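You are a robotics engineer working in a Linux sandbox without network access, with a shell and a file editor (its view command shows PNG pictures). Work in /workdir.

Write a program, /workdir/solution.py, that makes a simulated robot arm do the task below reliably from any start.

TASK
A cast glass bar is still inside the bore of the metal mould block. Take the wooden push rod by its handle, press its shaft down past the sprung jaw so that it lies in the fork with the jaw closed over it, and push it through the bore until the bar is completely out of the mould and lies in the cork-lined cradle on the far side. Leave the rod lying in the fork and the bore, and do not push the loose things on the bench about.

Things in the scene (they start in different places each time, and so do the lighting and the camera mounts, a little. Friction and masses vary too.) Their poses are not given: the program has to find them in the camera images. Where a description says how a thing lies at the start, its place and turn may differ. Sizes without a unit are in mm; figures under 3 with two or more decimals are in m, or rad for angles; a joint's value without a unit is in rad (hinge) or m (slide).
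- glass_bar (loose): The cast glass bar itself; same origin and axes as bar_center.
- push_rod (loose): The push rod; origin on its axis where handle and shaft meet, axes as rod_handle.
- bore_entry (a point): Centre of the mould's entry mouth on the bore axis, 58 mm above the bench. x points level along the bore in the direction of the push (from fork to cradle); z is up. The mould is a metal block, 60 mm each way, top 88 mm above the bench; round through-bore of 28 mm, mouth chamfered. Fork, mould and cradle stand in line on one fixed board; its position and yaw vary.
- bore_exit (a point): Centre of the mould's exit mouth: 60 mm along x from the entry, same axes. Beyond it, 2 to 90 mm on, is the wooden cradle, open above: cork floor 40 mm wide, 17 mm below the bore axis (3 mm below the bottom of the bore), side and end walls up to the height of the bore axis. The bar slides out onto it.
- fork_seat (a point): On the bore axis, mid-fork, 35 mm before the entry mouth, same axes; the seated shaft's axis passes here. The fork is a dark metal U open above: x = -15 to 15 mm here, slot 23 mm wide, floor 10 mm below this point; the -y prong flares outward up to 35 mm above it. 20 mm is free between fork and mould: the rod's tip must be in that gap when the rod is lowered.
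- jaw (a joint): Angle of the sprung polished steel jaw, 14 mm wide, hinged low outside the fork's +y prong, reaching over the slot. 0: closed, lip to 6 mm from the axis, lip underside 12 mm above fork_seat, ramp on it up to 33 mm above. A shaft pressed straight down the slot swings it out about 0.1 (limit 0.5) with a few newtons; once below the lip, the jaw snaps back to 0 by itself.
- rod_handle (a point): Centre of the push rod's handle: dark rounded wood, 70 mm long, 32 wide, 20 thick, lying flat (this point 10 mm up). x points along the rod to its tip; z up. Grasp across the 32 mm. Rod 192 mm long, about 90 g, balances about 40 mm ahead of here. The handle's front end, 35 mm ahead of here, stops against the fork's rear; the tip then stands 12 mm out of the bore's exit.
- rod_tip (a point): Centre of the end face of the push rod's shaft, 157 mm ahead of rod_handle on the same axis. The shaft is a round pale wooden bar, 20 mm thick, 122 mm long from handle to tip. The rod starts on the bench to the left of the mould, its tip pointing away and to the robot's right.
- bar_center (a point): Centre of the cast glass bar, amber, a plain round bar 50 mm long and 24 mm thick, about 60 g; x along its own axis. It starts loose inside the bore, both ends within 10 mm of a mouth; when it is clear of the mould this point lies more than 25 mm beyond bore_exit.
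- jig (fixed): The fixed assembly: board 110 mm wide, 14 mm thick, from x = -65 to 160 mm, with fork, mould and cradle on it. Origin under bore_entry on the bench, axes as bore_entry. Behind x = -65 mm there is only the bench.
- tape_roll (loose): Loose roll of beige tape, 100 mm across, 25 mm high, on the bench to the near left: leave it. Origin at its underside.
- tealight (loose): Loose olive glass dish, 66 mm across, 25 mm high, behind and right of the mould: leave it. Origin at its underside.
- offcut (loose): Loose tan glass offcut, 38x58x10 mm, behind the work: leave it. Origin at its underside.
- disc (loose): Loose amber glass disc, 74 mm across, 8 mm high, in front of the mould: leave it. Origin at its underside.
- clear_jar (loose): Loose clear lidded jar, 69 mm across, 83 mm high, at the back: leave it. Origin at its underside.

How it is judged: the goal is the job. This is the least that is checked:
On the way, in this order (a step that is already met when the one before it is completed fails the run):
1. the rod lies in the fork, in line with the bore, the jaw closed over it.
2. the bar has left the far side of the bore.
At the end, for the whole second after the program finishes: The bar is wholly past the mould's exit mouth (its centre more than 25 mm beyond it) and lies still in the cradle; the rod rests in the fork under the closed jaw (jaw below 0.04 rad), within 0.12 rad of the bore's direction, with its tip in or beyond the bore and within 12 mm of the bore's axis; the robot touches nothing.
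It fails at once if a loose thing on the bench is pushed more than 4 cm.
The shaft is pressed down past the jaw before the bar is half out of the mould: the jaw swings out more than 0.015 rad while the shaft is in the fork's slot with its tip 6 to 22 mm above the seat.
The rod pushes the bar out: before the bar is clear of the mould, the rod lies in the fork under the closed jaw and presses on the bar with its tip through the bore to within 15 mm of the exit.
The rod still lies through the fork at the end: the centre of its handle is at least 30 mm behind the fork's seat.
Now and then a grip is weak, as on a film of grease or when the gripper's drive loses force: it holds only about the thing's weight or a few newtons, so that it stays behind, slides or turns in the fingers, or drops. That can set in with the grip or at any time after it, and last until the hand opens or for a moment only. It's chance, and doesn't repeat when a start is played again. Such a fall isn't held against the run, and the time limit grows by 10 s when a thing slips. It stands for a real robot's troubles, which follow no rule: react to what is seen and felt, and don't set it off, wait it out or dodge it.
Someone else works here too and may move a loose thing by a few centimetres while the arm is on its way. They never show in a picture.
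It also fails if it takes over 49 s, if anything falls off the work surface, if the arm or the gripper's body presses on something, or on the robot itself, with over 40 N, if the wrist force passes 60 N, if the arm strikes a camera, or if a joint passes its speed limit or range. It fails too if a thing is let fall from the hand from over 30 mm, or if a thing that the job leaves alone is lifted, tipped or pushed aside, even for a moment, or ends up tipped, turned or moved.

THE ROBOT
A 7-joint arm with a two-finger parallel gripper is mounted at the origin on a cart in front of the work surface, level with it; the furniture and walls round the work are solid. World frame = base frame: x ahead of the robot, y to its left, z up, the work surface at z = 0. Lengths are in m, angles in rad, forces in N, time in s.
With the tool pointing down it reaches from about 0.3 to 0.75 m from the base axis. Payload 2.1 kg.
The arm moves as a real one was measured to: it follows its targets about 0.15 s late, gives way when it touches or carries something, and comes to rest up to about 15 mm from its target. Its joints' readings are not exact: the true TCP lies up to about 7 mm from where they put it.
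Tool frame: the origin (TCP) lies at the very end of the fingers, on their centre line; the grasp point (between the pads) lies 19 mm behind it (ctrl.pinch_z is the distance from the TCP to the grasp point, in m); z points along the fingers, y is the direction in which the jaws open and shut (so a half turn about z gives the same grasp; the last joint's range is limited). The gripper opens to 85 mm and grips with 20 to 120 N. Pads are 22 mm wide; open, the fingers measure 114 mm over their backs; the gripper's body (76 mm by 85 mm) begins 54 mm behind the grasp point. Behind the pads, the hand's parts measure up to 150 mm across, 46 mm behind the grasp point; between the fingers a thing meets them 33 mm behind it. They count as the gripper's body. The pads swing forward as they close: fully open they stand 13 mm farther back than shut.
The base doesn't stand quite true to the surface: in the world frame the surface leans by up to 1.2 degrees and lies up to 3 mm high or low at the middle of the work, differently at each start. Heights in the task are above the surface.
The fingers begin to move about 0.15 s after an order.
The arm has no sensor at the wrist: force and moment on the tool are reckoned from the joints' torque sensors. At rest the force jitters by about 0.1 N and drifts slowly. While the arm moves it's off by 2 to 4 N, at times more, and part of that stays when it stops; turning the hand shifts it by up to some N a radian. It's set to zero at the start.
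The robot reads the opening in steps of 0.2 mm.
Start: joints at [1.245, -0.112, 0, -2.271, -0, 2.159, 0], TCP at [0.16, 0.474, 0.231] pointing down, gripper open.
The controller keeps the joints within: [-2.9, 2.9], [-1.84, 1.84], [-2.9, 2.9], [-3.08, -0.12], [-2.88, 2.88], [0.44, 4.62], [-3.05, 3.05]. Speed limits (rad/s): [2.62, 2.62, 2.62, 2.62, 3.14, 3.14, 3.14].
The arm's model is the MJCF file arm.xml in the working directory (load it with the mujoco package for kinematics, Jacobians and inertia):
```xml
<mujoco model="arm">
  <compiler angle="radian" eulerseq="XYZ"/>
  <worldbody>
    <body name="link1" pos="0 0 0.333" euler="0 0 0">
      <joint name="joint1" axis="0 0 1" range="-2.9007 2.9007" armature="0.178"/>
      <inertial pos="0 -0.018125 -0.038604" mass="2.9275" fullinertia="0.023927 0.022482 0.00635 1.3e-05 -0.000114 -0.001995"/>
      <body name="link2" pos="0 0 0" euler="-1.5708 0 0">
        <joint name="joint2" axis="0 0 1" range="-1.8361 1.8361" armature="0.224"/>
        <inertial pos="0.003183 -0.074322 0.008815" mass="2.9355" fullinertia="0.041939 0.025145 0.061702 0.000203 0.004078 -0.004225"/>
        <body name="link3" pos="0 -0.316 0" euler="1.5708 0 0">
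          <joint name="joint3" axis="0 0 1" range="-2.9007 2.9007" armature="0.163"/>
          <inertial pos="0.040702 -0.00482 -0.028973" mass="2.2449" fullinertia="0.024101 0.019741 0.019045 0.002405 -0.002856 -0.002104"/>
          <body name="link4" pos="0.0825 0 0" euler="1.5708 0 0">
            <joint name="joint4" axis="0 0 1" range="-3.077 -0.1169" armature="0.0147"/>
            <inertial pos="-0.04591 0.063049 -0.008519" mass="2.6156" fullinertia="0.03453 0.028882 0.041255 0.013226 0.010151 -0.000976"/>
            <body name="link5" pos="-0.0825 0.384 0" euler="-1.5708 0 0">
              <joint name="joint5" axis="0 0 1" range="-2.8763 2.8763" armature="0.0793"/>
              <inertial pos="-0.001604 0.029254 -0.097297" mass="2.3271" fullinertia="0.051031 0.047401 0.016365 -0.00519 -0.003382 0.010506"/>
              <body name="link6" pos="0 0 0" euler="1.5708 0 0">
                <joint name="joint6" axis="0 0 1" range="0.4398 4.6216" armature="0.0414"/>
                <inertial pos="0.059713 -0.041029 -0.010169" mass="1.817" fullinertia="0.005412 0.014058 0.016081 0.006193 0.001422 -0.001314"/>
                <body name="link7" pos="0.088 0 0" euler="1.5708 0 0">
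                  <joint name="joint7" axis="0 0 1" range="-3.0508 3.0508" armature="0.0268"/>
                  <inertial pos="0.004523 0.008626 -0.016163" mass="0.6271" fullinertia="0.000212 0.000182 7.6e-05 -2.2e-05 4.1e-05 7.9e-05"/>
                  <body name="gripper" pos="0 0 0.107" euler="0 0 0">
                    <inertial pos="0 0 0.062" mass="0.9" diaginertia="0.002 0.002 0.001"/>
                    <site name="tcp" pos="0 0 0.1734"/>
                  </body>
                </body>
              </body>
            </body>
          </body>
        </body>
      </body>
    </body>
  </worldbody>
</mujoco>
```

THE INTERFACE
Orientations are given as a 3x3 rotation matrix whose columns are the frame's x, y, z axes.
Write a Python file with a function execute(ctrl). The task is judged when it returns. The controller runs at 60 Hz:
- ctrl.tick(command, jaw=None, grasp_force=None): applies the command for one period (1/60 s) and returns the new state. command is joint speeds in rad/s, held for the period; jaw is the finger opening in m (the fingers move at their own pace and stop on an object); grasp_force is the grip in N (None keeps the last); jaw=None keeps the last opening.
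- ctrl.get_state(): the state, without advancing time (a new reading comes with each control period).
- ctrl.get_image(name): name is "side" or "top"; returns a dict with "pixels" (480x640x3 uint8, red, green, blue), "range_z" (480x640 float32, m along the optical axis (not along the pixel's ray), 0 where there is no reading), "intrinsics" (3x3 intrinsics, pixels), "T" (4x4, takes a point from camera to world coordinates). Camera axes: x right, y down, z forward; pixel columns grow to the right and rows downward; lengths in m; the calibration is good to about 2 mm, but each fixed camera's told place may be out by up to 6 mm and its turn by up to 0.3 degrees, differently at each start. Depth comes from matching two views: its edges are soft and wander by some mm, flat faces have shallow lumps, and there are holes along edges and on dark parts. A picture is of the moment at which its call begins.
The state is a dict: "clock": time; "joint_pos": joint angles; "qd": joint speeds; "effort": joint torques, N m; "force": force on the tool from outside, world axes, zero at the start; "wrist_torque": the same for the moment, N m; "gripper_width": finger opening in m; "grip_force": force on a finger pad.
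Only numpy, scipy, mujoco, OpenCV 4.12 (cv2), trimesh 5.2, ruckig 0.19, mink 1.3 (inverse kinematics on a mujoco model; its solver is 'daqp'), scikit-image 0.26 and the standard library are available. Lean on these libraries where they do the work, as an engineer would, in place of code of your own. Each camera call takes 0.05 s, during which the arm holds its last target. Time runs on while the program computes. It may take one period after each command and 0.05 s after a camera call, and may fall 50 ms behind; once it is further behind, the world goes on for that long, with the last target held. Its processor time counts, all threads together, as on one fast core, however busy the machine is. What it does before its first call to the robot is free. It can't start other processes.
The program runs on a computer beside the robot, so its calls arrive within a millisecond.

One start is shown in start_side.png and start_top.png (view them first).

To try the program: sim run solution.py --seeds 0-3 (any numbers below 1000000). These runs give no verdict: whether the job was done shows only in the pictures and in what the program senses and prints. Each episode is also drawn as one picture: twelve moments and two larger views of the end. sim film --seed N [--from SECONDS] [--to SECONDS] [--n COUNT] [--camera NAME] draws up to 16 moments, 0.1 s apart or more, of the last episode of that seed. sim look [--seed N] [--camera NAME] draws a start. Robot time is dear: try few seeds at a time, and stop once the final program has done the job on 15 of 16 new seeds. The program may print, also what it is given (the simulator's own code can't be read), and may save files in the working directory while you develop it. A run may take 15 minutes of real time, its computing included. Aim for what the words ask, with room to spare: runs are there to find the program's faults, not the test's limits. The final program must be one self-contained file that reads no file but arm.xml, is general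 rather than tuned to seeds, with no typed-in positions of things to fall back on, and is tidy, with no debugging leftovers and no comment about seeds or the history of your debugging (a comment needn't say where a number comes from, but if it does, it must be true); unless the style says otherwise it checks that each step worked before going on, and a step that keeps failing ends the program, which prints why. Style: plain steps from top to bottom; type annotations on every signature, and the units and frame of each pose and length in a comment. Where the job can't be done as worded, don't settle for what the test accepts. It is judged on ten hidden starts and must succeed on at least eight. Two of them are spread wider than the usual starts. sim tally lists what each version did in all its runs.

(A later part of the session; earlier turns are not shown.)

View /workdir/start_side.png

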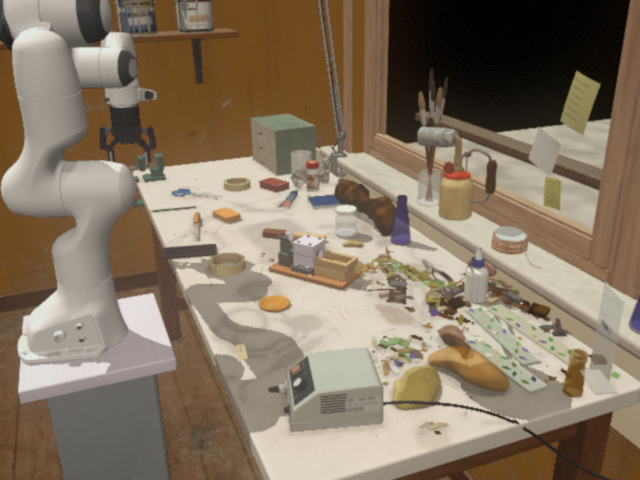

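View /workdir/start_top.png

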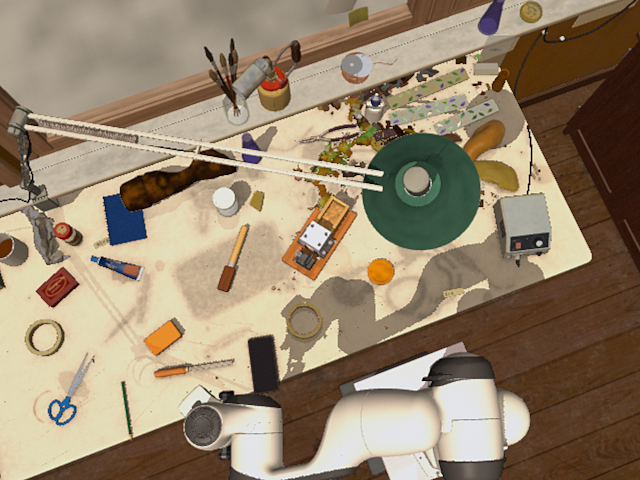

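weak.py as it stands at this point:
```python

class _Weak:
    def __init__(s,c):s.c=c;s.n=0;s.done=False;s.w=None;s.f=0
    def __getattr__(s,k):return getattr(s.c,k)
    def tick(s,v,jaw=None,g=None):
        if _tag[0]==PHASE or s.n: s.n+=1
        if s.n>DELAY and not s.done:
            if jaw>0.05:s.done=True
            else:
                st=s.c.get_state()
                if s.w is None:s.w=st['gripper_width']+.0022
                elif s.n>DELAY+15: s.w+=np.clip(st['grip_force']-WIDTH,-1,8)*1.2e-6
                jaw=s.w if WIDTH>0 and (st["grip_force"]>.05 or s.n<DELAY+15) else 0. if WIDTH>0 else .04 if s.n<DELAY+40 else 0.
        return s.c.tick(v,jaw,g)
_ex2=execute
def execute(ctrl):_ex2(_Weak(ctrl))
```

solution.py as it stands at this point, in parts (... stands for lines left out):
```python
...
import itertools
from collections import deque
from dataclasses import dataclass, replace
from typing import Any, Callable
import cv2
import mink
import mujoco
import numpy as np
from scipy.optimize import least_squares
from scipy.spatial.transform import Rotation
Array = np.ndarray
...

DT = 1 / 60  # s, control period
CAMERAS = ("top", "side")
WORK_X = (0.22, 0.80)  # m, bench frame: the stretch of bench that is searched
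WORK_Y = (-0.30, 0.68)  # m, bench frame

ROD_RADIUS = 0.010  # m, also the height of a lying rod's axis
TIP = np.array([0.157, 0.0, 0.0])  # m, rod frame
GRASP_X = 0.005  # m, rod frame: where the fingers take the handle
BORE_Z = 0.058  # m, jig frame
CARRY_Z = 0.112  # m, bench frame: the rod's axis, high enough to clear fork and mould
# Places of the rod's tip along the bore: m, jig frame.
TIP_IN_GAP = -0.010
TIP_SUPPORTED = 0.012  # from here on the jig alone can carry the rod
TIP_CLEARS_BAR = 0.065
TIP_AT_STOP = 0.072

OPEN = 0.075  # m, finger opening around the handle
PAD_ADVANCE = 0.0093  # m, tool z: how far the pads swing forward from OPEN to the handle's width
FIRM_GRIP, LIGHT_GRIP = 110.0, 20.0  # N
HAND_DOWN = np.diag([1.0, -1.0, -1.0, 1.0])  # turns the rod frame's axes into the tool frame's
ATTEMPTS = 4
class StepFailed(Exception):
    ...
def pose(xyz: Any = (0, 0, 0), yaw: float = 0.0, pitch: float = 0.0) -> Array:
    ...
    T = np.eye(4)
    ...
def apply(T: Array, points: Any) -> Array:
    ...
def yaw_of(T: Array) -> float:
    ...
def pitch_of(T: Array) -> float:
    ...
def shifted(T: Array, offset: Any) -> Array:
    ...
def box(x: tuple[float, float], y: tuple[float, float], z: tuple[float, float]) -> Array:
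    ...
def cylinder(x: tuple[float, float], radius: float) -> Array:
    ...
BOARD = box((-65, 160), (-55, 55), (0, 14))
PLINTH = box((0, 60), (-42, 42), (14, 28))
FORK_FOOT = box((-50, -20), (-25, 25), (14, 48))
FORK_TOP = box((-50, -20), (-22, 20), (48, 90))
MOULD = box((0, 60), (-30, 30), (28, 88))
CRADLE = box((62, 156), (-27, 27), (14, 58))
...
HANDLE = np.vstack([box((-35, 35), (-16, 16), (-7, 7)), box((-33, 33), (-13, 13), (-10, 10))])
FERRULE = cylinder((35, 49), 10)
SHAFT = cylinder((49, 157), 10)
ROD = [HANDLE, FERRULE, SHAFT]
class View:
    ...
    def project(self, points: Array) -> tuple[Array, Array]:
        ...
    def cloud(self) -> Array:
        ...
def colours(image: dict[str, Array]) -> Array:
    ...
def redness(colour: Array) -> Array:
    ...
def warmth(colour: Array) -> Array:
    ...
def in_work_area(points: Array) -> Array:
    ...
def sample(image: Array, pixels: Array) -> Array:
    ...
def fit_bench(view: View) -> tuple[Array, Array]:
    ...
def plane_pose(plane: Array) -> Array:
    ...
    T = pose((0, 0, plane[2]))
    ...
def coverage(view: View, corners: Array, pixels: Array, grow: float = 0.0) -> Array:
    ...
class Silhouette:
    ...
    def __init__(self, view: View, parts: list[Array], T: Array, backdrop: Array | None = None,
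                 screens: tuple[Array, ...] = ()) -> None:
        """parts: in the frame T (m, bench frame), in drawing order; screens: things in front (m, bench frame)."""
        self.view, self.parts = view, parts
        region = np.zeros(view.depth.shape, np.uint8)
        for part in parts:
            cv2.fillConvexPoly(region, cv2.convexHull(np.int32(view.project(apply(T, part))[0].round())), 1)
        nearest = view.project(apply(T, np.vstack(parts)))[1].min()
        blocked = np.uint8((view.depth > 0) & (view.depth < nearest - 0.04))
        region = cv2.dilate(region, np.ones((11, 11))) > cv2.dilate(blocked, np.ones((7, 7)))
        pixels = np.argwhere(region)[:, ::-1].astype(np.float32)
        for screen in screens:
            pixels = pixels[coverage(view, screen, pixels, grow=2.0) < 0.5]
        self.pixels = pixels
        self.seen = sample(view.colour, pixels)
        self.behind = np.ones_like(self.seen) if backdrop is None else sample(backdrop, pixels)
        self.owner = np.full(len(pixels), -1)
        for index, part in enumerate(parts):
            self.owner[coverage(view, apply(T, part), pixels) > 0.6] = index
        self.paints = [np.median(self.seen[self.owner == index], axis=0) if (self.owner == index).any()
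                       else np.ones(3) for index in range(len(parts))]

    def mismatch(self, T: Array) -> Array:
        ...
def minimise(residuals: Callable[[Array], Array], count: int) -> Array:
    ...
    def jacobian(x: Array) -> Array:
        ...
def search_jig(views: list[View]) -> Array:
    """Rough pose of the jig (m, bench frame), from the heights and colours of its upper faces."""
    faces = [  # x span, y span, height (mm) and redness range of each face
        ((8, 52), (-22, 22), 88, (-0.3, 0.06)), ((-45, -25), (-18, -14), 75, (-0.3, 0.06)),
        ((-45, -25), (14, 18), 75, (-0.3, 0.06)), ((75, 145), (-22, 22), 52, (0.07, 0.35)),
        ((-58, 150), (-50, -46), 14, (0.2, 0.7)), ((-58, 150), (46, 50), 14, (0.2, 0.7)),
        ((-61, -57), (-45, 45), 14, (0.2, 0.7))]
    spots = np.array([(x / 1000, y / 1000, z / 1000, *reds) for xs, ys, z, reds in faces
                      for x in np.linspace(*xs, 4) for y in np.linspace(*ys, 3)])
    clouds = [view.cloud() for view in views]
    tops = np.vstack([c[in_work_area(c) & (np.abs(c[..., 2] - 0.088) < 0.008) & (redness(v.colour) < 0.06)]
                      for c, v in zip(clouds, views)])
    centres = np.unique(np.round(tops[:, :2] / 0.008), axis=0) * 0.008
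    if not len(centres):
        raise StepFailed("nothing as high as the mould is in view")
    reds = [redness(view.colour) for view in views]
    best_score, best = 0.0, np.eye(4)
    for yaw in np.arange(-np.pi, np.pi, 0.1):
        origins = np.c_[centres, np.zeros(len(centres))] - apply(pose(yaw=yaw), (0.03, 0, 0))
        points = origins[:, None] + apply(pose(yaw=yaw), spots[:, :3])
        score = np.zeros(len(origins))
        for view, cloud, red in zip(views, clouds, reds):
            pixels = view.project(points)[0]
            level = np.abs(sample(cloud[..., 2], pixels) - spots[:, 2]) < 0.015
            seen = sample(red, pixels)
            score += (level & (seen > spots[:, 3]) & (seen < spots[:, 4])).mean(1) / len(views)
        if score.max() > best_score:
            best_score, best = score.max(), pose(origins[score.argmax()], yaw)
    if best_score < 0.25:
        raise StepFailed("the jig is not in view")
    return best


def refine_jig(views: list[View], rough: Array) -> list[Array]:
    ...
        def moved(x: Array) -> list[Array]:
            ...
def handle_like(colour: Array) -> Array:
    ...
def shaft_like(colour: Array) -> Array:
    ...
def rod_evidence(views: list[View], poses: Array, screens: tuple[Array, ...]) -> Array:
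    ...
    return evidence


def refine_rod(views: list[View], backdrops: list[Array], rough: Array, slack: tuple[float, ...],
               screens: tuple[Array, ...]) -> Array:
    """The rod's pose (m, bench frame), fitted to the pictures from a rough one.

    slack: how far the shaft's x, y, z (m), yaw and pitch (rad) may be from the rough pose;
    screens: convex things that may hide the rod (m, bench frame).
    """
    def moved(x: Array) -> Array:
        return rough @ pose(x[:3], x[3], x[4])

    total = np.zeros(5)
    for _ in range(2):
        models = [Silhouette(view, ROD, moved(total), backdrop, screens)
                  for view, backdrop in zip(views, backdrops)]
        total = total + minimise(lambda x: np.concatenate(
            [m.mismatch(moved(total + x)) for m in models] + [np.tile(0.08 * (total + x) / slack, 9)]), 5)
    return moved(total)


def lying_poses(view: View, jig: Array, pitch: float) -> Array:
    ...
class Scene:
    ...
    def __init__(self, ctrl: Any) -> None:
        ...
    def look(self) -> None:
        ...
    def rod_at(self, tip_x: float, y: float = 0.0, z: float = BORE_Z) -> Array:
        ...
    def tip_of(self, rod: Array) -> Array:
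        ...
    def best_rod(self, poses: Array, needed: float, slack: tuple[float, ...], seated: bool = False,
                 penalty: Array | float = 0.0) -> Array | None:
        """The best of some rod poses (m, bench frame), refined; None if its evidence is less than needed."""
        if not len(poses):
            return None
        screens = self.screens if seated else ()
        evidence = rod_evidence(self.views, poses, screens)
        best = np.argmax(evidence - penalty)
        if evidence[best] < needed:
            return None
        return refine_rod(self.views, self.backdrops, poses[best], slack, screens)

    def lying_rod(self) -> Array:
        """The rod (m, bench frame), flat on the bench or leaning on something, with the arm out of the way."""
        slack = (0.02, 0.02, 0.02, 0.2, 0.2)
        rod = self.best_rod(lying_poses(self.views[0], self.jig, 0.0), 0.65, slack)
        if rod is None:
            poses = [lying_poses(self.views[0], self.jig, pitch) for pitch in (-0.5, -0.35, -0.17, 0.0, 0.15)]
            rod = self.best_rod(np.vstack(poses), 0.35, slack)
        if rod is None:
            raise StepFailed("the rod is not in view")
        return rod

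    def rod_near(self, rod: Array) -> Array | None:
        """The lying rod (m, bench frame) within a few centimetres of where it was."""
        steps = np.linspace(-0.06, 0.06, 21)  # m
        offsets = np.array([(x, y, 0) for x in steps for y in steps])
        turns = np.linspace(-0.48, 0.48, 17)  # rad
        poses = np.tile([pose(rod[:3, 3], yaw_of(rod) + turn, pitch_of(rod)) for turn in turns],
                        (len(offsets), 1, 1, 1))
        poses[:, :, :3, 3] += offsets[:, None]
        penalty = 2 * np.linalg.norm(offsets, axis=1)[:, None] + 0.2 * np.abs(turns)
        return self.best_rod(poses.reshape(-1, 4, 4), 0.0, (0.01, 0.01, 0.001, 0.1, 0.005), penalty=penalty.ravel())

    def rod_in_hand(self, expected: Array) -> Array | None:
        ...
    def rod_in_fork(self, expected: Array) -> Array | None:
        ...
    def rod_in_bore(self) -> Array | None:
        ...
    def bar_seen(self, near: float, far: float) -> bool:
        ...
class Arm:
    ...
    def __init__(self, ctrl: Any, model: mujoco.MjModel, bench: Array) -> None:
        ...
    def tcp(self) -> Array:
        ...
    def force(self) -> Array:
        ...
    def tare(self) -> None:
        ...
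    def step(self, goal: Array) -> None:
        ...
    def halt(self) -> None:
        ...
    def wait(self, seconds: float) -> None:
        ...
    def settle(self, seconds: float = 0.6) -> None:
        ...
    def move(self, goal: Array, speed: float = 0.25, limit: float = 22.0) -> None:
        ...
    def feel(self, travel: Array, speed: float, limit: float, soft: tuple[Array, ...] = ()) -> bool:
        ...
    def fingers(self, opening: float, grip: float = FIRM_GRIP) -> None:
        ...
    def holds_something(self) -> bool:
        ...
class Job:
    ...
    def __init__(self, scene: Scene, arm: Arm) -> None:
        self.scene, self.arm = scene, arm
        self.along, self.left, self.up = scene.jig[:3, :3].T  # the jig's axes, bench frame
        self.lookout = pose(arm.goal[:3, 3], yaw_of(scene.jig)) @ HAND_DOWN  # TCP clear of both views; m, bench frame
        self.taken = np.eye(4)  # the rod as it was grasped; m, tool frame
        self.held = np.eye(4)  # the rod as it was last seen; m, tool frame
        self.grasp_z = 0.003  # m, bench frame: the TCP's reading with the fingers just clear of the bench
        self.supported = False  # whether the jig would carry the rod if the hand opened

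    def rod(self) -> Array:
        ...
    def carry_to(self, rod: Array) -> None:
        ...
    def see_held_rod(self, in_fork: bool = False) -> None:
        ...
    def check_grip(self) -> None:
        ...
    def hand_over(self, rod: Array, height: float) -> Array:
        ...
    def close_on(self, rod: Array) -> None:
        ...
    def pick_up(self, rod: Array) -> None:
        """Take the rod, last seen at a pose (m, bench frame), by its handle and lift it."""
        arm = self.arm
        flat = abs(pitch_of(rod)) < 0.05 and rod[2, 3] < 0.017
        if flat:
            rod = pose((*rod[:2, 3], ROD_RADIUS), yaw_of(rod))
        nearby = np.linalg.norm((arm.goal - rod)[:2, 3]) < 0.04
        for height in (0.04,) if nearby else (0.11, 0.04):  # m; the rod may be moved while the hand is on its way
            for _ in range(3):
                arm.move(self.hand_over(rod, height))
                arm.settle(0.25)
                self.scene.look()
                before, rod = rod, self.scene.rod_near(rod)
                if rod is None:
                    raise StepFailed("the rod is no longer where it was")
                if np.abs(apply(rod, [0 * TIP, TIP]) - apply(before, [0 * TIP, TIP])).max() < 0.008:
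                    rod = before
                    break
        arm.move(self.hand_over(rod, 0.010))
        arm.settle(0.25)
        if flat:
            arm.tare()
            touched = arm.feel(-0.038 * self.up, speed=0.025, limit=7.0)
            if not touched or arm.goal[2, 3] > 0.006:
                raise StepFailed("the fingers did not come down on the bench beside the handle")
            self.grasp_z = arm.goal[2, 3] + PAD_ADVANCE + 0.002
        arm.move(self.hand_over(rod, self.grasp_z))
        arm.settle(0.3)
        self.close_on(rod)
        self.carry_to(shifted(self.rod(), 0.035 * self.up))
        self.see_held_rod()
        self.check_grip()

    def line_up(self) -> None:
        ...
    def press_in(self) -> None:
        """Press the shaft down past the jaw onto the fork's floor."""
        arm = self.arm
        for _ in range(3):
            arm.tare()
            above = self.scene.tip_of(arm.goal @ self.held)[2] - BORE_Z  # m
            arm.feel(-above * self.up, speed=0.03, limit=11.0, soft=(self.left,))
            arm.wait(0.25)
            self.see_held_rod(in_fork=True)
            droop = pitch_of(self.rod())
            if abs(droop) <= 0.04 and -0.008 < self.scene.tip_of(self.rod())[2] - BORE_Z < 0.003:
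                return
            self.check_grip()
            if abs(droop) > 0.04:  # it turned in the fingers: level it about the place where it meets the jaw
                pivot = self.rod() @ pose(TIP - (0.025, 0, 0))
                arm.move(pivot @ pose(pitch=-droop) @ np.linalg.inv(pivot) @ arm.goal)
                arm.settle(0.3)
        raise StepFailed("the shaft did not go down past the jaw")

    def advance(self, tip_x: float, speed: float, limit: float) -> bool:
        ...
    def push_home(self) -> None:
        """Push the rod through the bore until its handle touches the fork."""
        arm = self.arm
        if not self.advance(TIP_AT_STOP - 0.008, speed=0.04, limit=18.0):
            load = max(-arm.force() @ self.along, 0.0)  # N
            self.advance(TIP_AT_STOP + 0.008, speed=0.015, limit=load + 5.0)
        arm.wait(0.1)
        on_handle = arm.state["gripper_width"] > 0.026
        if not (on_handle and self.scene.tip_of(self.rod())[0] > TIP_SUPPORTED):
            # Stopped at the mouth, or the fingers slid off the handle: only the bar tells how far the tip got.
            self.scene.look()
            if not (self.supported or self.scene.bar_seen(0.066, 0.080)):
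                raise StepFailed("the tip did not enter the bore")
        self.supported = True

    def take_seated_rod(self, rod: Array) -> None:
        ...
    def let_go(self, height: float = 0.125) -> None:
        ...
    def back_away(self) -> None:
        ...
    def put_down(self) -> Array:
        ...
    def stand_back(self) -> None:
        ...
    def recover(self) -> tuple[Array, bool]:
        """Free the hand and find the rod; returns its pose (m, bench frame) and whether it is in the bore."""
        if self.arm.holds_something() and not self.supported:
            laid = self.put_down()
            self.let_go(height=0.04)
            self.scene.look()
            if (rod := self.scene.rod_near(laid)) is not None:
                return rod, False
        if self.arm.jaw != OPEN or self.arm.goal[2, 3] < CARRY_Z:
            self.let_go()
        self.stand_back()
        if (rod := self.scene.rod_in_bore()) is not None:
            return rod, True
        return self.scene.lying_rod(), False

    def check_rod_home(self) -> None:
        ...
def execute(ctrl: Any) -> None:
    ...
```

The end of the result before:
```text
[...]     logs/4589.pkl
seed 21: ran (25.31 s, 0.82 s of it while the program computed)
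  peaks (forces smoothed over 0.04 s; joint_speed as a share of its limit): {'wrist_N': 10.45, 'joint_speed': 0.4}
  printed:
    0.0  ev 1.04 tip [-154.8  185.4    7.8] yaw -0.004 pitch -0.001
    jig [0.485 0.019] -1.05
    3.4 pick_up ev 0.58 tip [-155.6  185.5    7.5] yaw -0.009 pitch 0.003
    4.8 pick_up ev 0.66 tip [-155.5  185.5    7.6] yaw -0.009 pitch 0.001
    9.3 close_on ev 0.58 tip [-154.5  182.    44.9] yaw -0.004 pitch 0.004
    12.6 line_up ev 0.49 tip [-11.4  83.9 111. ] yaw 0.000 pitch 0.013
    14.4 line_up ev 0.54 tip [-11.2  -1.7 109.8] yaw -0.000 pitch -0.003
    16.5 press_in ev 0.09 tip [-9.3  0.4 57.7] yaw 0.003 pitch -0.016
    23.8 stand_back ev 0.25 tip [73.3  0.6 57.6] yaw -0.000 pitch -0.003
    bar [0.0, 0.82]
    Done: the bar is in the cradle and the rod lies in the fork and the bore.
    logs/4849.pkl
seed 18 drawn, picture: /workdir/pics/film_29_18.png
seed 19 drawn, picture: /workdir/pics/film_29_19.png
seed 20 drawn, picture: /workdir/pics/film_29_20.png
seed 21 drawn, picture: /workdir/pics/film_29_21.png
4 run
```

```bash
cd /workdir; rm logs/*; sed -i 's/poses.reshape(-1, 4, 4), 0.0, (0.01,/poses.reshape(-1, 4, 4), -0.05, (0.01,/' solution.py
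sed -i 's/if jaw>0.05:s.done=True/if jaw>0.05 or s.n>DELAY+UNTIL:s.done=True/' weak.py
cat > sc.sh <<'E'
(cat solution.py harness.py weak.py; echo "PHASE,DELAY,WIDTH,UNTIL='$1',$2,$3,$5") > dev_$4.py; sim run dev_$4.py --seeds $4
E
sh sc.sh press_in 1 3.5 21 9999 > o1 & sh sc.sh line_up 45 2.5 19 120 >o2 & sh sc.sh push_home 55 0 18 9999 >o3 ; wait; cat o1 o2 o3
```

```text
seed 21: ran (45.66 s, 1.59 s of it while the program computed)
  peaks (forces smoothed over 0.04 s; joint_speed as a share of its limit): {'wrist_N': 10.44, 'joint_speed': 0.4}
  printed:
    0.0  ev 1.04 tip [-154.8  185.4    7.8] yaw -0.004 pitch -0.001
    jig [0.485 0.019] -1.05
    3.5 pick_up ev 0.60 tip [-155.5  185.5    7.5] yaw -0.008 pitch 0.002
    4.9 pick_up ev 0.66 tip [-155.3  185.6    7.7] yaw -0.006 pitch 0.001
    9.4 close_on ev 0.58 tip [-154.4  182.    44.9] yaw -0.004 pitch 0.003
    12.7 line_up ev 0.49 tip [-11.5  83.8 111.1] yaw 0.000 pitch 0.013
    14.5 line_up ev 0.56 tip [-10.8  -1.5 109.6] yaw -0.000 pitch -0.002
    Attempt 1 failed at 16.6 s: the rod is not in the hand.
    20.8 none
    20.8 none
    20.8 stand_back ev 0.78 tip [-18.1   0.3  66.8] yaw 0.024 pitch -0.309
    23.8 pick_up ev 0.63 tip [-17.9   0.4  66.9] yaw 0.026 pitch -0.310
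    25.2 pick_up ev 0.63 tip [-18.    0.2  66.9] yaw 0.022 pitch -0.309
    28.9 close_on ev 0.57 tip [-19.3  -1.  102.8] yaw 0.021 pitch -0.311
    31.6 line_up ev 0.48 tip [-10.1  87.5 106.9] yaw 0.000 pitch 0.024
    33.5 line_up ev 0.56 tip [-10.4  -2.4 110.6] yaw -0.000 pitch -0.005
    34.6 line_up ev 0.53 tip [ -9.4   0.  108.6] yaw -0.003 pitch -0.003
    36.6 press_in ev 0.16 tip [-8.9  1.2 57.1] yaw 0.001 pitch -0.009
    44.1 stand_back ev 0.25 tip [73.1  2.3 57.6] yaw 0.001 pitch -0.002
    bar [0.0, 0.82]
    Done: the bar is in the cradle and the rod lies in the fork and the bore.
    logs/4849.pkl
seed 21 drawn, picture: /workdir/pics/film_33_21.png
1 run
seed 19: ran (41.34 s, 1.43 s of it while the program computed)
  peaks (forces smoothed over 0.04 s; joint_speed as a share of its limit): {'wrist_N': 11.85, 'joint_speed': 0.42}
  printed:
    0.0  ev 1.04 tip [-200.3  111.6    8.1] yaw -0.179 pitch -0.004
    jig [0.567 0.055] -1.06
    4.0 pick_up ev 0.66 tip [-201.1  112.2    7.8] yaw -0.173 pitch -0.002
    5.4 pick_up ev 0.66 tip [-201.1  112.2    7.7] yaw -0.174 pitch -0.002
    10.0 close_on ev 0.56 tip [-200.6  108.3   45.5] yaw -0.178 pitch -0.006
    Attempt 1 failed at 13.2 s: the rod is not in the hand.
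    17.1 stand_back ev -0.06 tip [33.7  1.5 64.4] yaw -0.062 pitch -0.010
    17.1 stand_back ev 0.66 tip [-53.4  85.2  10.9] yaw -0.172 pitch -0.017
    20.2 pick_up ev 0.24 tip [-54.2  86.2   7.8] yaw -0.165 pitch -0.002
    21.6 pick_up ev 0.26 tip [-54.2  86.2   7.9] yaw -0.165 pitch -0.003
    26.1 close_on ev 0.42 tip [-53.2  82.8  43.6] yaw -0.173 pitch 0.013
    28.5 line_up ev 0.68 tip [-11.9  84.8 113.2] yaw 0.006 pitch -0.001
    30.3 line_up ev 0.62 tip [ -9.8  -1.3 109.7] yaw 0.001 pitch -0.003
    32.3 press_in ev 0.07 tip [-8.   1.5 56.2] yaw 0.001 pitch -0.000
    39.9 stand_back ev 0.23 tip [72.8  0.3 54.5] yaw -0.004 pitch 0.012
    bar [0.54, 0.79]
    Done: the bar is in the cradle and the rod lies in the fork and the bore.
    logs/5665.pkl
seed 19 drawn, picture: /workdir/pics/film_31_19.png
1 run
seed 18: ran (38.59 s, 1.77 s of it while the program computed)
  peaks (forces smoothed over 0.04 s; joint_speed as a share of its limit): {'wrist_N': 10.1, 'joint_speed': 0.38}; upsets: ['push_rod was moved 35 mm at 2.5 s']
  printed:
    0.0  ev 1.20 tip [-171.1  278.5    7.7] yaw 0.226 pitch 0.005
    jig [0.492 0.026] -1.05
    3.7 pick_up ev 0.74 tip [-171.9  313.1    7.6] yaw 0.227 pitch 0.001
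    4.9 pick_up ev 0.78 tip [-172.   313.1    7.8] yaw 0.224 pitch -0.001
    6.3 pick_up ev 0.78 tip [-172.   313.1    7.8] yaw 0.224 pitch -0.001
    10.8 close_on ev 0.68 tip [-171.7  309.1   44.2] yaw 0.227 pitch 0.002
    14.4 line_up ev 0.65 tip [-10.4  83.1 113.4] yaw 0.000 pitch -0.001
    16.3 line_up ev 0.54 tip [-11.   -0.8 110. ] yaw -0.000 pitch -0.004
    18.4 press_in ev 0.04 tip [-9.   1.  57.7] yaw -0.001 pitch -0.014
    25.8 stand_back ev 0.38 tip [57.4 -0.4 61.6] yaw 0.003 pitch -0.035
    Attempt 1 failed at 25.8 s: the rod stopped short.
    26.2 stand_back ev 0.32 tip [57.6 -0.4 61.6] yaw 0.003 pitch -0.034
    36.7 stand_back ev 0.25 tip [72.6 -0.5 59. ] yaw -0.002 pitch -0.006
    bar [0.0, 0.85]
    Done: the bar is in the cradle and the rod lies in the fork and the bore.
    logs/4924.pkl
seed 18 drawn, picture: /workdir/pics/film_32_18.png
1 run
```

```bash
cd /workdir; rm logs/*; python - <<'E'
s=open('/workdir/solution.py').read()
def rep(a,b):
    global s
    assert s.count(a)==1,a
    s=s.replace(a,b)
s=s.replace("self.owner","owner")
rep("""self.seen[owner == index], axis=0) if (owner == index).any()
                       else np.ones(3) for""","""self.seen[owner == index], axis=0) if (owner == index).any() else np.ones(3)
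                       for""")
rep("apply(rod, [0 * TIP, TIP]) - apply(before, [0 * TIP, TIP])","apply(rod, HANDLE_AND_TIP) - apply(before, HANDLE_AND_TIP)")
rep("GRASP_X = 0.005","HANDLE_AND_TIP = np.array([np.zeros(3), TIP])  # m, rod frame\nGRASP_X = 0.005")
rep("        self.supported = False  # whether","        self.pushed = False  # whether the rod has been pushed at the bore since it was picked up\n        self.supported = False  # whether")
rep("        flat = abs(","        self.pushed = False\n        flat = abs(")
rep("        if not self.advance(TIP_AT_STOP - 0.008","        self.pushed = True\n        if not self.advance(TIP_AT_STOP - 0.008")
rep("        if (rod := self.scene.rod_in_bore()) is not None:","        if self.pushed and (rod := self.scene.rod_in_bore()) is not None:")
rep("  # m, rod frame\n    weights","  # m, rod frame\n    # The spots: five on the handle, one on the grey ferrule, nine on the shaft and one past the tip.\n    weights")
rep("""        if flat:
            arm.tare()
""","""        if flat:  # the joint readings are too rough for so thin a handle: find the bench by touch
            arm.tare()
""")
rep("    faces = [  # x span, y span, height (mm) and","    faces = [  # x span, y span, height (mm, jig frame) and")
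rep("        slack = (0.02, 0.02, 0.02, 0.2, 0.2)\n","        slack = (0.02, 0.02, 0.02, 0.2, 0.2)  # m and rad, rod frame\n")
rep('''        """The best of some rod poses (m, bench frame), refined; None if its evidence is less than needed."""''','''        """The best of some rod poses (m, bench frame), refined; None if its evidence is less than needed.

        slack: as for refine_rod; seated: fork and mould hide the rod; penalty: evidence taken off each pose.
        """''')
rep("slack: how far the shaft's x, y, z (m), yaw and pitch (rad) may be from the rough pose;","slack: how far x, y, z (m, rod frame), yaw and pitch (rad) are likely to be from the rough pose;")
open('/workdir/solution.py','w').write(s)
E
awk 'length>120' solution.py; sed -n 322,480p solution.py; sim run solution.py --seeds 100-107
```

```text
        evidence += np.where(hidden, 0.0, match - 0.4) @ weights
    return evidence


def refine_rod(views: list[View], backdrops: list[Array], rough: Array, slack: tuple[float, ...],
               screens: tuple[Array, ...]) -> Array:
    """The rod's pose (m, bench frame), fitted to the pictures from a rough one.

    slack: how far x, y, z (m, rod frame), yaw and pitch (rad) are likely to be from the rough pose;
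    screens: convex things that may hide the rod (m, bench frame).
    """
    def moved(x: Array) -> Array:
        return rough @ pose(x[:3], x[3], x[4])

    total = np.zeros(5)
    for _ in range(2):
        models = [Silhouette(view, ROD, moved(total), backdrop, screens)
                  for view, backdrop in zip(views, backdrops)]
        total = total + minimise(lambda x: np.concatenate(
            [m.mismatch(moved(total + x)) for m in models] + [np.tile(0.08 * (total + x) / slack, 9)]), 5)
    return moved(total)


def lying_poses(view: View, jig: Array, pitch: float) -> Array:
    """Poses (m, bench frame) of a rod with one end on the bench and its handle on a dark red spot of the view."""
    height = ROD_RADIUS + max(TIP[0] * np.sin(pitch), -0.035 * np.sin(pitch))  # m, of the handle's centre
    rows, cols = np.nonzero(cv2.erode(np.uint8(handle_like(view.colour)), np.ones((4, 4))))
    rays = np.c_[cols, rows, np.ones(len(rows))] @ np.linalg.inv(view.K).T @ view.T[:3, :3].T
    points = view.T[:3, 3] + rays * (height - view.T[2, 3]) / rays[:, 2:]
    from_jig = apply(np.linalg.inv(jig), points)
    wanted = in_work_area(points) & (from_jig[:, 0] < 0.16) & (from_jig[:, 1] > -0.12)  # behind or left of the jig
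    centres = np.unique(np.round(points[wanted, :2] / 0.008), axis=0) * 0.008
    turns = [pose((0, 0, height), yaw, pitch) for yaw in yaw_of(jig) + np.arange(-2.1, 2.1, 0.07)]
    poses = np.tile(turns, (len(centres), 1, 1, 1))
    poses[:, :, :2, 3] = centres[:, None]
    return poses.reshape(-1, 4, 4)


class Scene:
    """Both cameras, brought into agreement on the bench and the jig, and what they show of the rod."""

    def __init__(self, ctrl: Any) -> None:
        self.ctrl = ctrl
        raw = [View(image["T"], image["intrinsics"], image["range_z"], colours(image))
               for image in map(ctrl.get_image, CAMERAS)]
        planes, self.bench_colours = zip(*map(fit_bench, raw))
        self.bench = plane_pose(np.mean(planes, axis=0))  # m, world frame
        views = [replace(view, T=np.linalg.inv(plane_pose(plane)) @ view.T, colour=view.colour / colour)
                 for view, plane, colour in zip(raw, planes, self.bench_colours)]
        jigs = refine_jig(views, search_jig(views))
        self.jig = np.mean(jigs, axis=0)  # m, bench frame
        self.views = [replace(view, T=self.jig @ np.linalg.inv(jig) @ view.T) for view, jig in zip(views, jigs)]
        self.screens = (apply(self.jig, FORK_TOP), apply(self.jig, MOULD))  # they hide a seated rod
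        self.backdrops = [np.ones_like(view.colour) for view in views]
        self.rod_start = self.lying_rod()  # m, bench frame
        for view, backdrop in zip(self.views, self.backdrops):
            backdrop[:] = view.colour
            outline = cv2.convexHull(np.int32(view.project(apply(self.rod_start, np.vstack(ROD)))[0].round()))
            cv2.fillConvexPoly(backdrop, outline, (1, 1, 1))
            cv2.polylines(backdrop, [outline], True, (1, 1, 1), 6)

    def look(self) -> None:
        """Take fresh pictures."""
        images = [self.ctrl.get_image(name) for name in CAMERAS]
        self.views = [replace(view, depth=image["range_z"], colour=colours(image) / colour)
                      for view, image, colour in zip(self.views, images, self.bench_colours)]

    def rod_at(self, tip_x: float, y: float = 0.0, z: float = BORE_Z) -> Array:
        """Pose (m, bench frame) of a rod parallel to the bore with its tip at the given place (m, jig frame)."""
        return self.jig @ pose((tip_x - TIP[0], y, z))

    def tip_of(self, rod: Array) -> Array:
        """The tip (m, jig frame) of a rod at the given pose (m, bench frame)."""
        return apply(np.linalg.inv(self.jig) @ rod, TIP)

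    def best_rod(self, poses: Array, needed: float, slack: tuple[float, ...], seated: bool = False,
                 penalty: Array | float = 0.0) -> Array | None:
        """The best of some rod poses (m, bench frame), refined; None if its evidence is less than needed.

        slack: as for refine_rod; seated: fork and mould hide the rod; penalty: evidence taken off each pose.
        """
        if not len(poses):
            return None
        screens = self.screens if seated else ()
        evidence = rod_evidence(self.views, poses, screens)
        best = np.argmax(evidence - penalty)
        if evidence[best] < needed:
            return None
        return refine_rod(self.views, self.backdrops, poses[best], slack, screens)

    def lying_rod(self) -> Array:
        """The rod (m, bench frame), flat on the bench or leaning on something, with the arm out of the way."""
        slack = (0.02, 0.02, 0.02, 0.2, 0.2)  # m and rad, rod frame
        rod = self.best_rod(lying_poses(self.views[0], self.jig, 0.0), 0.65, slack)
        if rod is None:
            poses = [lying_poses(self.views[0], self.jig, pitch) for pitch in (-0.5, -0.35, -0.17, 0.0, 0.15)]
            rod = self.best_rod(np.vstack(poses), 0.35, slack)
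        if rod is None:
            raise StepFailed("the rod is not in view")
        return rod

    def rod_near(self, rod: Array) -> Array | None:
        """The lying rod (m, bench frame) within a few centimetres of where it was."""
        steps = np.linspace(-0.06, 0.06, 21)  # m
        offsets = np.array([(x, y, 0) for x in steps for y in steps])
        turns = np.linspace(-0.48, 0.48, 17)  # rad
        poses = np.tile([pose(rod[:3, 3], yaw_of(rod) + turn, pitch_of(rod)) for turn in turns],
                        (len(offsets), 1, 1, 1))
        poses[:, :, :3, 3] += offsets[:, None]
        penalty = 2 * np.linalg.norm(offsets, axis=1)[:, None] + 0.2 * np.abs(turns)
        return self.best_rod(poses.reshape(-1, 4, 4), -0.05, (0.01, 0.01, 0.001, 0.1, 0.005), penalty=penalty.ravel())

    def rod_in_hand(self, expected: Array) -> Array | None:
        """The carried rod (m, bench frame), which may have slid or pivoted from its expected pose."""
        changes = np.array(list(itertools.product(  # x (m), y (m) and pitch (rad), rod frame
            np.linspace(-0.04, 0.04, 17), np.linspace(-0.012, 0.012, 5), np.linspace(-0.8, 1.0, 46))))
        poses = np.tile(np.eye(4), (len(changes), 1, 1))
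        poses[:, :2, 3] = changes[:, :2]
        poses[:, :3, :3] = Rotation.from_rotvec(np.outer(changes[:, 2], [0, 1, 0])).as_matrix()
        return self.best_rod(expected @ poses, 0.1, (0.02, 0.005, 0.003, 0.001, 0.2),
                             penalty=np.abs(changes) @ (7.0, 10.0, 0.4))

    def rod_in_fork(self, expected: Array) -> Array | None:
        """The held rod (m, bench frame) after pressing: the jig hides much of it, and it can only have pivoted."""
        return self.best_rod(expected[None], -0.15, (0.001, 0.001, 0.001, 0.001, 0.03), seated=True)

    def rod_in_bore(self) -> Array | None:
        """The rod (m, bench frame) if it lies through the fork with its tip in the bore."""
        poses = np.array([self.rod_at(x) for x in np.arange(TIP_AT_STOP, 0.0, -0.003)])
        rod = self.best_rod(poses, 0.02, (0.02, 0.002, 0.003, 0.01, 0.01), seated=True)
        if rod is None:
            return None
        _, y, z = apply(np.linalg.inv(self.jig) @ rod, (0.035, 0, 0))  # m, jig frame: the shaft's root
        return rod if np.hypot(y, z - BORE_Z) < 0.008 else None

    def bar_seen(self, near: float, far: float) -> bool:
        """Whether a camera sees amber glass in the once empty cradle, from x = near to far (m, jig frame)."""
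        spots = apply(self.jig, [(x, y, 0.060) for x in np.linspace(near, far, 13) for y in (-0.008, 0, 0.008)])
        shares = []
        for view, backdrop in zip(self.views, self.backdrops):
            pixels = view.project(spots)[0]
            shares.append(np.mean(warmth(sample(view.colour, pixels)) > warmth(sample(backdrop, pixels)) + 0.15))
        return max(shares) > 0.25


# ---------------------------------------------------------------- the arm

class Arm:
    """Moves the TCP along straight lines, with joint feedback against the arm's lag, sag and friction."""

    def __init__(self, ctrl: Any, model: mujoco.MjModel, bench: Array) -> None:
        """bench: the bench frame's pose (m, world frame)."""
        self.ctrl, self.bench = ctrl, bench
        self.state = ctrl.get_state()
        self.target = self.state["joint_pos"].copy()  # rad, the controller's own target
        self.plan = mink.Configuration(model, self.target.copy())
        self.measured = mink.Configuration(model)
        self.reach = mink.FrameTask("tcp", "site", position_cost=1.0, orientation_cost=0.5)
        self.elbow = mink.PostureTask(model, cost=[0, 0, 0.02, 0, 0, 0, 0])
seed 100: ran (24.36 s, 0.62 s of it while the program computed)
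  peaks (forces smoothed over 0.04 s; joint_speed as a share of its limit): {'wrist_N': 11.77, 'joint_speed': 0.35}
  printed:
    Done: the bar is in the cradle and the rod lies in the fork and the bore.
seed 101: ran (24.81 s, 0.69 s of it while the program computed)
  peaks (forces smoothed over 0.04 s; joint_speed as a share of its limit): {'wrist_N': 11.59, 'joint_speed': 0.38}
  printed:
    Done: the bar is in the cradle and the rod lies in the fork and the bore.
seed 102: ran (25.52 s, 0.8 s of it while the program computed)
  peaks (forces smoothed over 0.04 s; joint_speed as a share of its limit): {'wrist_N': 8.13, 'joint_speed': 0.4}; upsets: ['push_rod was moved 26 mm at 2.3 s']
  printed:
    Done: the bar is in the cradle and the rod lies in the fork and the bore.
seed 103: ran (25.07 s, 0.75 s of it while the program computed)
  peaks (forces smoothed over 0.04 s; joint_speed as a share of its limit): {'wrist_N': 14.27, 'joint_speed': 0.29}; upsets: ['push_rod was moved 18 mm at 1.8 s']
  printed:
    Done: the bar is in the cradle and the rod lies in the fork and the bore.
seed 104: ran (24.26 s, 0.72 s of it while the program computed)
  peaks (forces smoothed over 0.04 s; joint_speed as a share of its limit): {'wrist_N': 13.06, 'joint_speed': 0.3}
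  printed:
    Done: the bar is in the cradle and the rod lies in the fork and the bore.
seed 105: ran (25.72 s, 0.75 s of it while the program computed)
  peaks (forces smoothed over 0.04 s; joint_speed as a share of its limit): {'wrist_N': 8.61, 'joint_speed': 0.3}; upsets: ['push_rod was moved 29 mm at 2.1 s']
  printed:
    Done: the bar is in the cradle and the rod lies in the fork and the bore.
seed 106: ran (25.03 s, 0.58 s of it while the program computed)
  peaks (forces smoothed over 0.04 s; joint_speed as a share of its limit): {'wrist_N': 14.78, 'joint_speed': 0.4}
  printed:
    Done: the bar is in the cradle and the rod lies in the fork and the bore.
seed 107: ran (24.94 s, 0.71 s of it while the program computed)
  peaks (forces smoothed over 0.04 s; joint_speed as a share of its limit): {'wrist_N': 11.06, 'joint_speed': 0.42}
  printed:
    Done: the bar is in the cradle and the rod lies in the fork and the bore.
seed 100 drawn, picture: /workdir/pics/film_41_100.png
seed 101 drawn, picture: /workdir/pics/film_41_101.png
seed 102 drawn, picture: /workdir/pics/film_41_102.png
seed 103 drawn, picture: /workdir/pics/film_41_103.png
seed 104 drawn, picture: /workdir/pics/film_41_104.png
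seed 105 drawn, picture: /workdir/pics/film_41_105.png
seed 106 drawn, picture: /workdir/pics/film_41_106.png
seed 107 drawn, picture: /workdir/pics/film_41_107.png
8 run
```

```bash
cd /workdir; sim run solution.py --seeds 108-115 | grep -v drawn; sim tally | tail -4; python - <<'E'
import cv2,glob,numpy as np
o=[]
for s in range(100,116):
    im=cv2.imread(glob.glob(f'pics/film_*_{s}.png')[-1]);a=im[675+130:675+290,220:380];b=im[675+170:675+330,600+230:600+390]
    t=cv2.resize(np.hstack([a,b]),None,fx=1.55,fy=1.55,interpolation=cv2.INTER_CUBIC);cv2.putText(t,str(s),(4,18),0,.6,(0,0,255),2);o.append(t)
cv2.imwrite('pics/ends.png',np.vstack([np.hstack(o[i:i+4]) for i in range(0,16,4)]))
E
```

View /workdir/pics/ends.png

```text
seed 108: ran (28.19 s, 1.97 s of it while the program computed)
  peaks (forces smoothed over 0.04 s; joint_speed as a share of its limit): {'wrist_N': 9.91, 'joint_speed': 0.43}; upsets: ['push_rod was moved 27 mm at 3.0 s']
  printed:
    Done: the bar is in the cradle and the rod lies in the fork and the bore.
seed 109: ran (25.1 s, 0.95 s of it while the program computed)
  peaks (forces smoothed over 0.04 s; joint_speed as a share of its limit): {'wrist_N': 11.86, 'joint_speed': 0.39}
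  printed:
    Done: the bar is in the cradle and the rod lies in the fork and the bore.
seed 110: ran (24.75 s, 0.92 s of it while the program computed)
  peaks (forces smoothed over 0.04 s; joint_speed as a share of its limit): {'wrist_N': 10.86, 'joint_speed': 0.45}
  printed:
    Done: the bar is in the cradle and the rod lies in the fork and the bore.
seed 111: ran (25.33 s, 0.7 s of it while the program computed)
  peaks (forces smoothed over 0.04 s; joint_speed as a share of its limit): {'wrist_N': 10.06, 'joint_speed': 0.36}
  printed:
    Done: the bar is in the cradle and the rod lies in the fork and the bore.
seed 112: ran (24.74 s, 0.79 s of it while the program computed)
  peaks (forces smoothed over 0.04 s; joint_speed as a share of its limit): {'wrist_N': 8.89, 'joint_speed': 0.36}
  printed:
    Done: the bar is in the cradle and the rod lies in the fork and the bore.
seed 113: ran (24.97 s, 0.71 s of it while the program computed)
  peaks (forces smoothed over 0.04 s; joint_speed as a share of its limit): {'wrist_N': 12.23, 'joint_speed': 0.42}
  printed:
    Done: the bar is in the cradle and the rod lies in the fork and the bore.
seed 114: ran (25.64 s, 0.71 s of it while the program computed)
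  peaks (forces smoothed over 0.04 s; joint_speed as a share of its limit): {'wrist_N': 9.48, 'joint_speed': 0.44}
  printed:
    Done: the bar is in the cradle and the rod lies in the fork and the bore.
seed 115: ran (25.6 s, 0.85 s of it while the program computed)
  peaks (forces smoothed over 0.04 s; joint_speed as a share of its limit): {'wrist_N': 10.74, 'joint_speed': 0.44}
  printed:
    Done: the bar is in the cradle and the rod lies in the fork and the bore.
8 run
version 15, dev_18.py: 1 runs, on seeds 18; peak wrist force 10 N, highest fall 1 mm, largest shift of a thing to be left alone 0 mm
version 16, dev_19.py: 1 runs, on seeds 19; peak wrist force 12 N, highest fall 39 mm, largest shift of a thing to be left alone 0 mm
version 17, dev_21.py: 1 runs, on seeds 21; peak wrist force 10 N, highest fall 12 mm, largest shift of a thing to be left alone 0 mm
version 18, solution.py as it stands: 16 runs, on seeds 100-115; peak wrist force 15 N, highest fall 0 mm, largest shift of a thing to be left alone 0 mm
```

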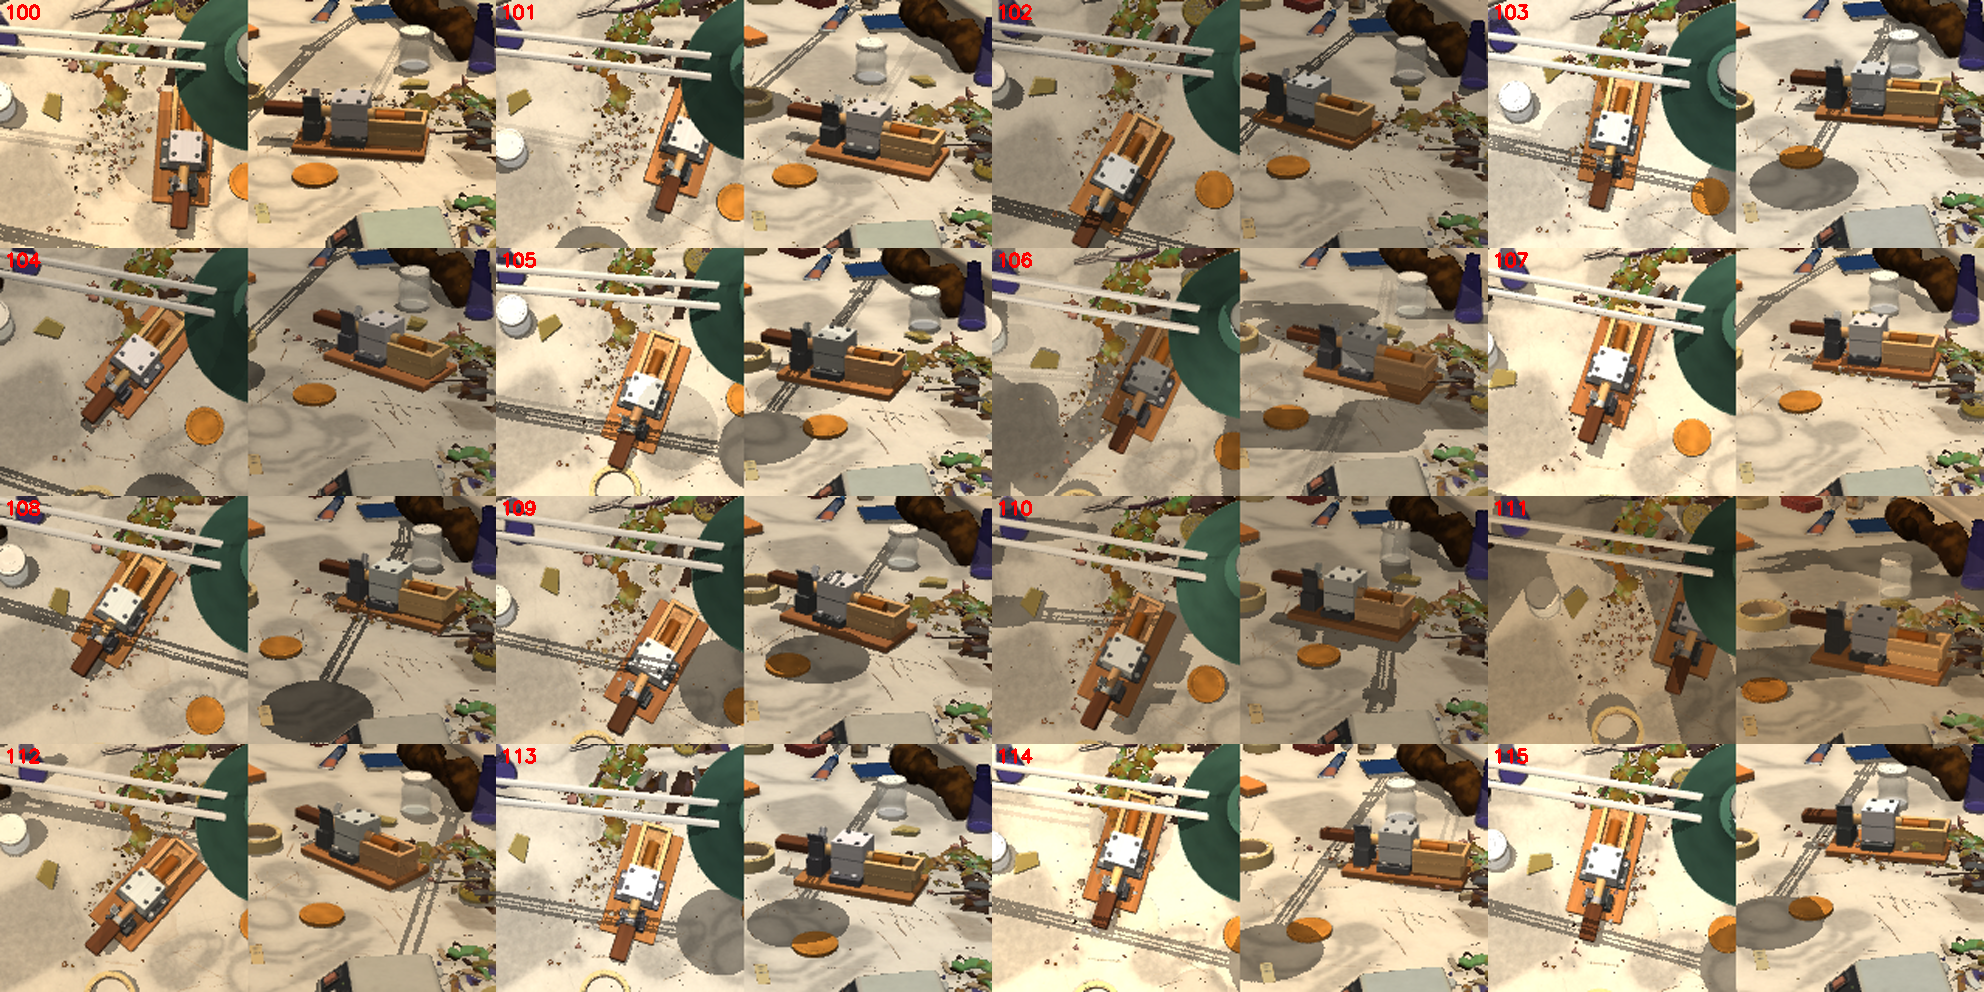

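```bash
cd /workdir; sim tally; rm -rf data logs __pycache__ p1.pkl o1 o2 o3 o4 sc.sh dev*.py t[1-7].py v.py v2.py v3.py vis.py arm.py proto.py pl.py idn.py fake.py gf.py show.py grab.py harness.py weak.py; ls
```

```text
versions 1-6: 19 runs
version 7, dev_12.py: 1 runs, on seeds 12; peak wrist force 13 N, highest fall 0 mm, largest shift of a thing to be left alone 0 mm
version 8, dev_15.py: 1 runs, on seeds 15; peak wrist force 10 N, highest fall 0 mm, largest shift of a thing to be left alone 0 mm
version 9, dev_14.py: 1 runs, on seeds 14; peak wrist force 13 N, highest fall 78 mm, largest shift of a thing to be left alone 0 mm
version 10, dev_10.py: 1 runs, on seeds 10; peak wrist force 9 N, highest fall 48 mm, largest shift of a thing to be left alone 0 mm
version 11, dev_13.py: 1 runs, on seeds 13; peak wrist force 12 N, highest fall 19 mm, largest shift of a thing to be left alone 0 mm
version 12, dev.py: 4 runs, on seeds 18-21; peak wrist force 12 N, highest fall 0 mm, largest shift of a thing to be left alone 0 mm
version 13, dev_16.py: 1 runs, on seeds 16; peak wrist force 8 N, highest fall 0 mm, largest shift of a thing to be left alone 0 mm
version 14, dev_17.py: 1 runs, on seeds 17; peak wrist force 19 N, highest fall 9 mm, largest shift of a thing to be left alone 0 mm
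version 15, dev_18.py: 1 runs, on seeds 18; peak wrist force 10 N, highest fall 1 mm, largest shift of a thing to be left alone 0 mm
version 16, dev_19.py: 1 runs, on seeds 19; peak wrist force 12 N, highest fall 39 mm, largest shift of a thing to be left alone 0 mm
version 17, dev_21.py: 1 runs, on seeds 21; peak wrist force 10 N, highest fall 12 mm, largest shift of a thing to be left alone 0 mm
version 18, solution.py as it stands: 16 runs, on seeds 100-115; peak wrist force 15 N, highest fall 0 mm, largest shift of a thing to be left alone 0 mm
arm.xml
pics
solution.py
start_side.png
start_top.png
```

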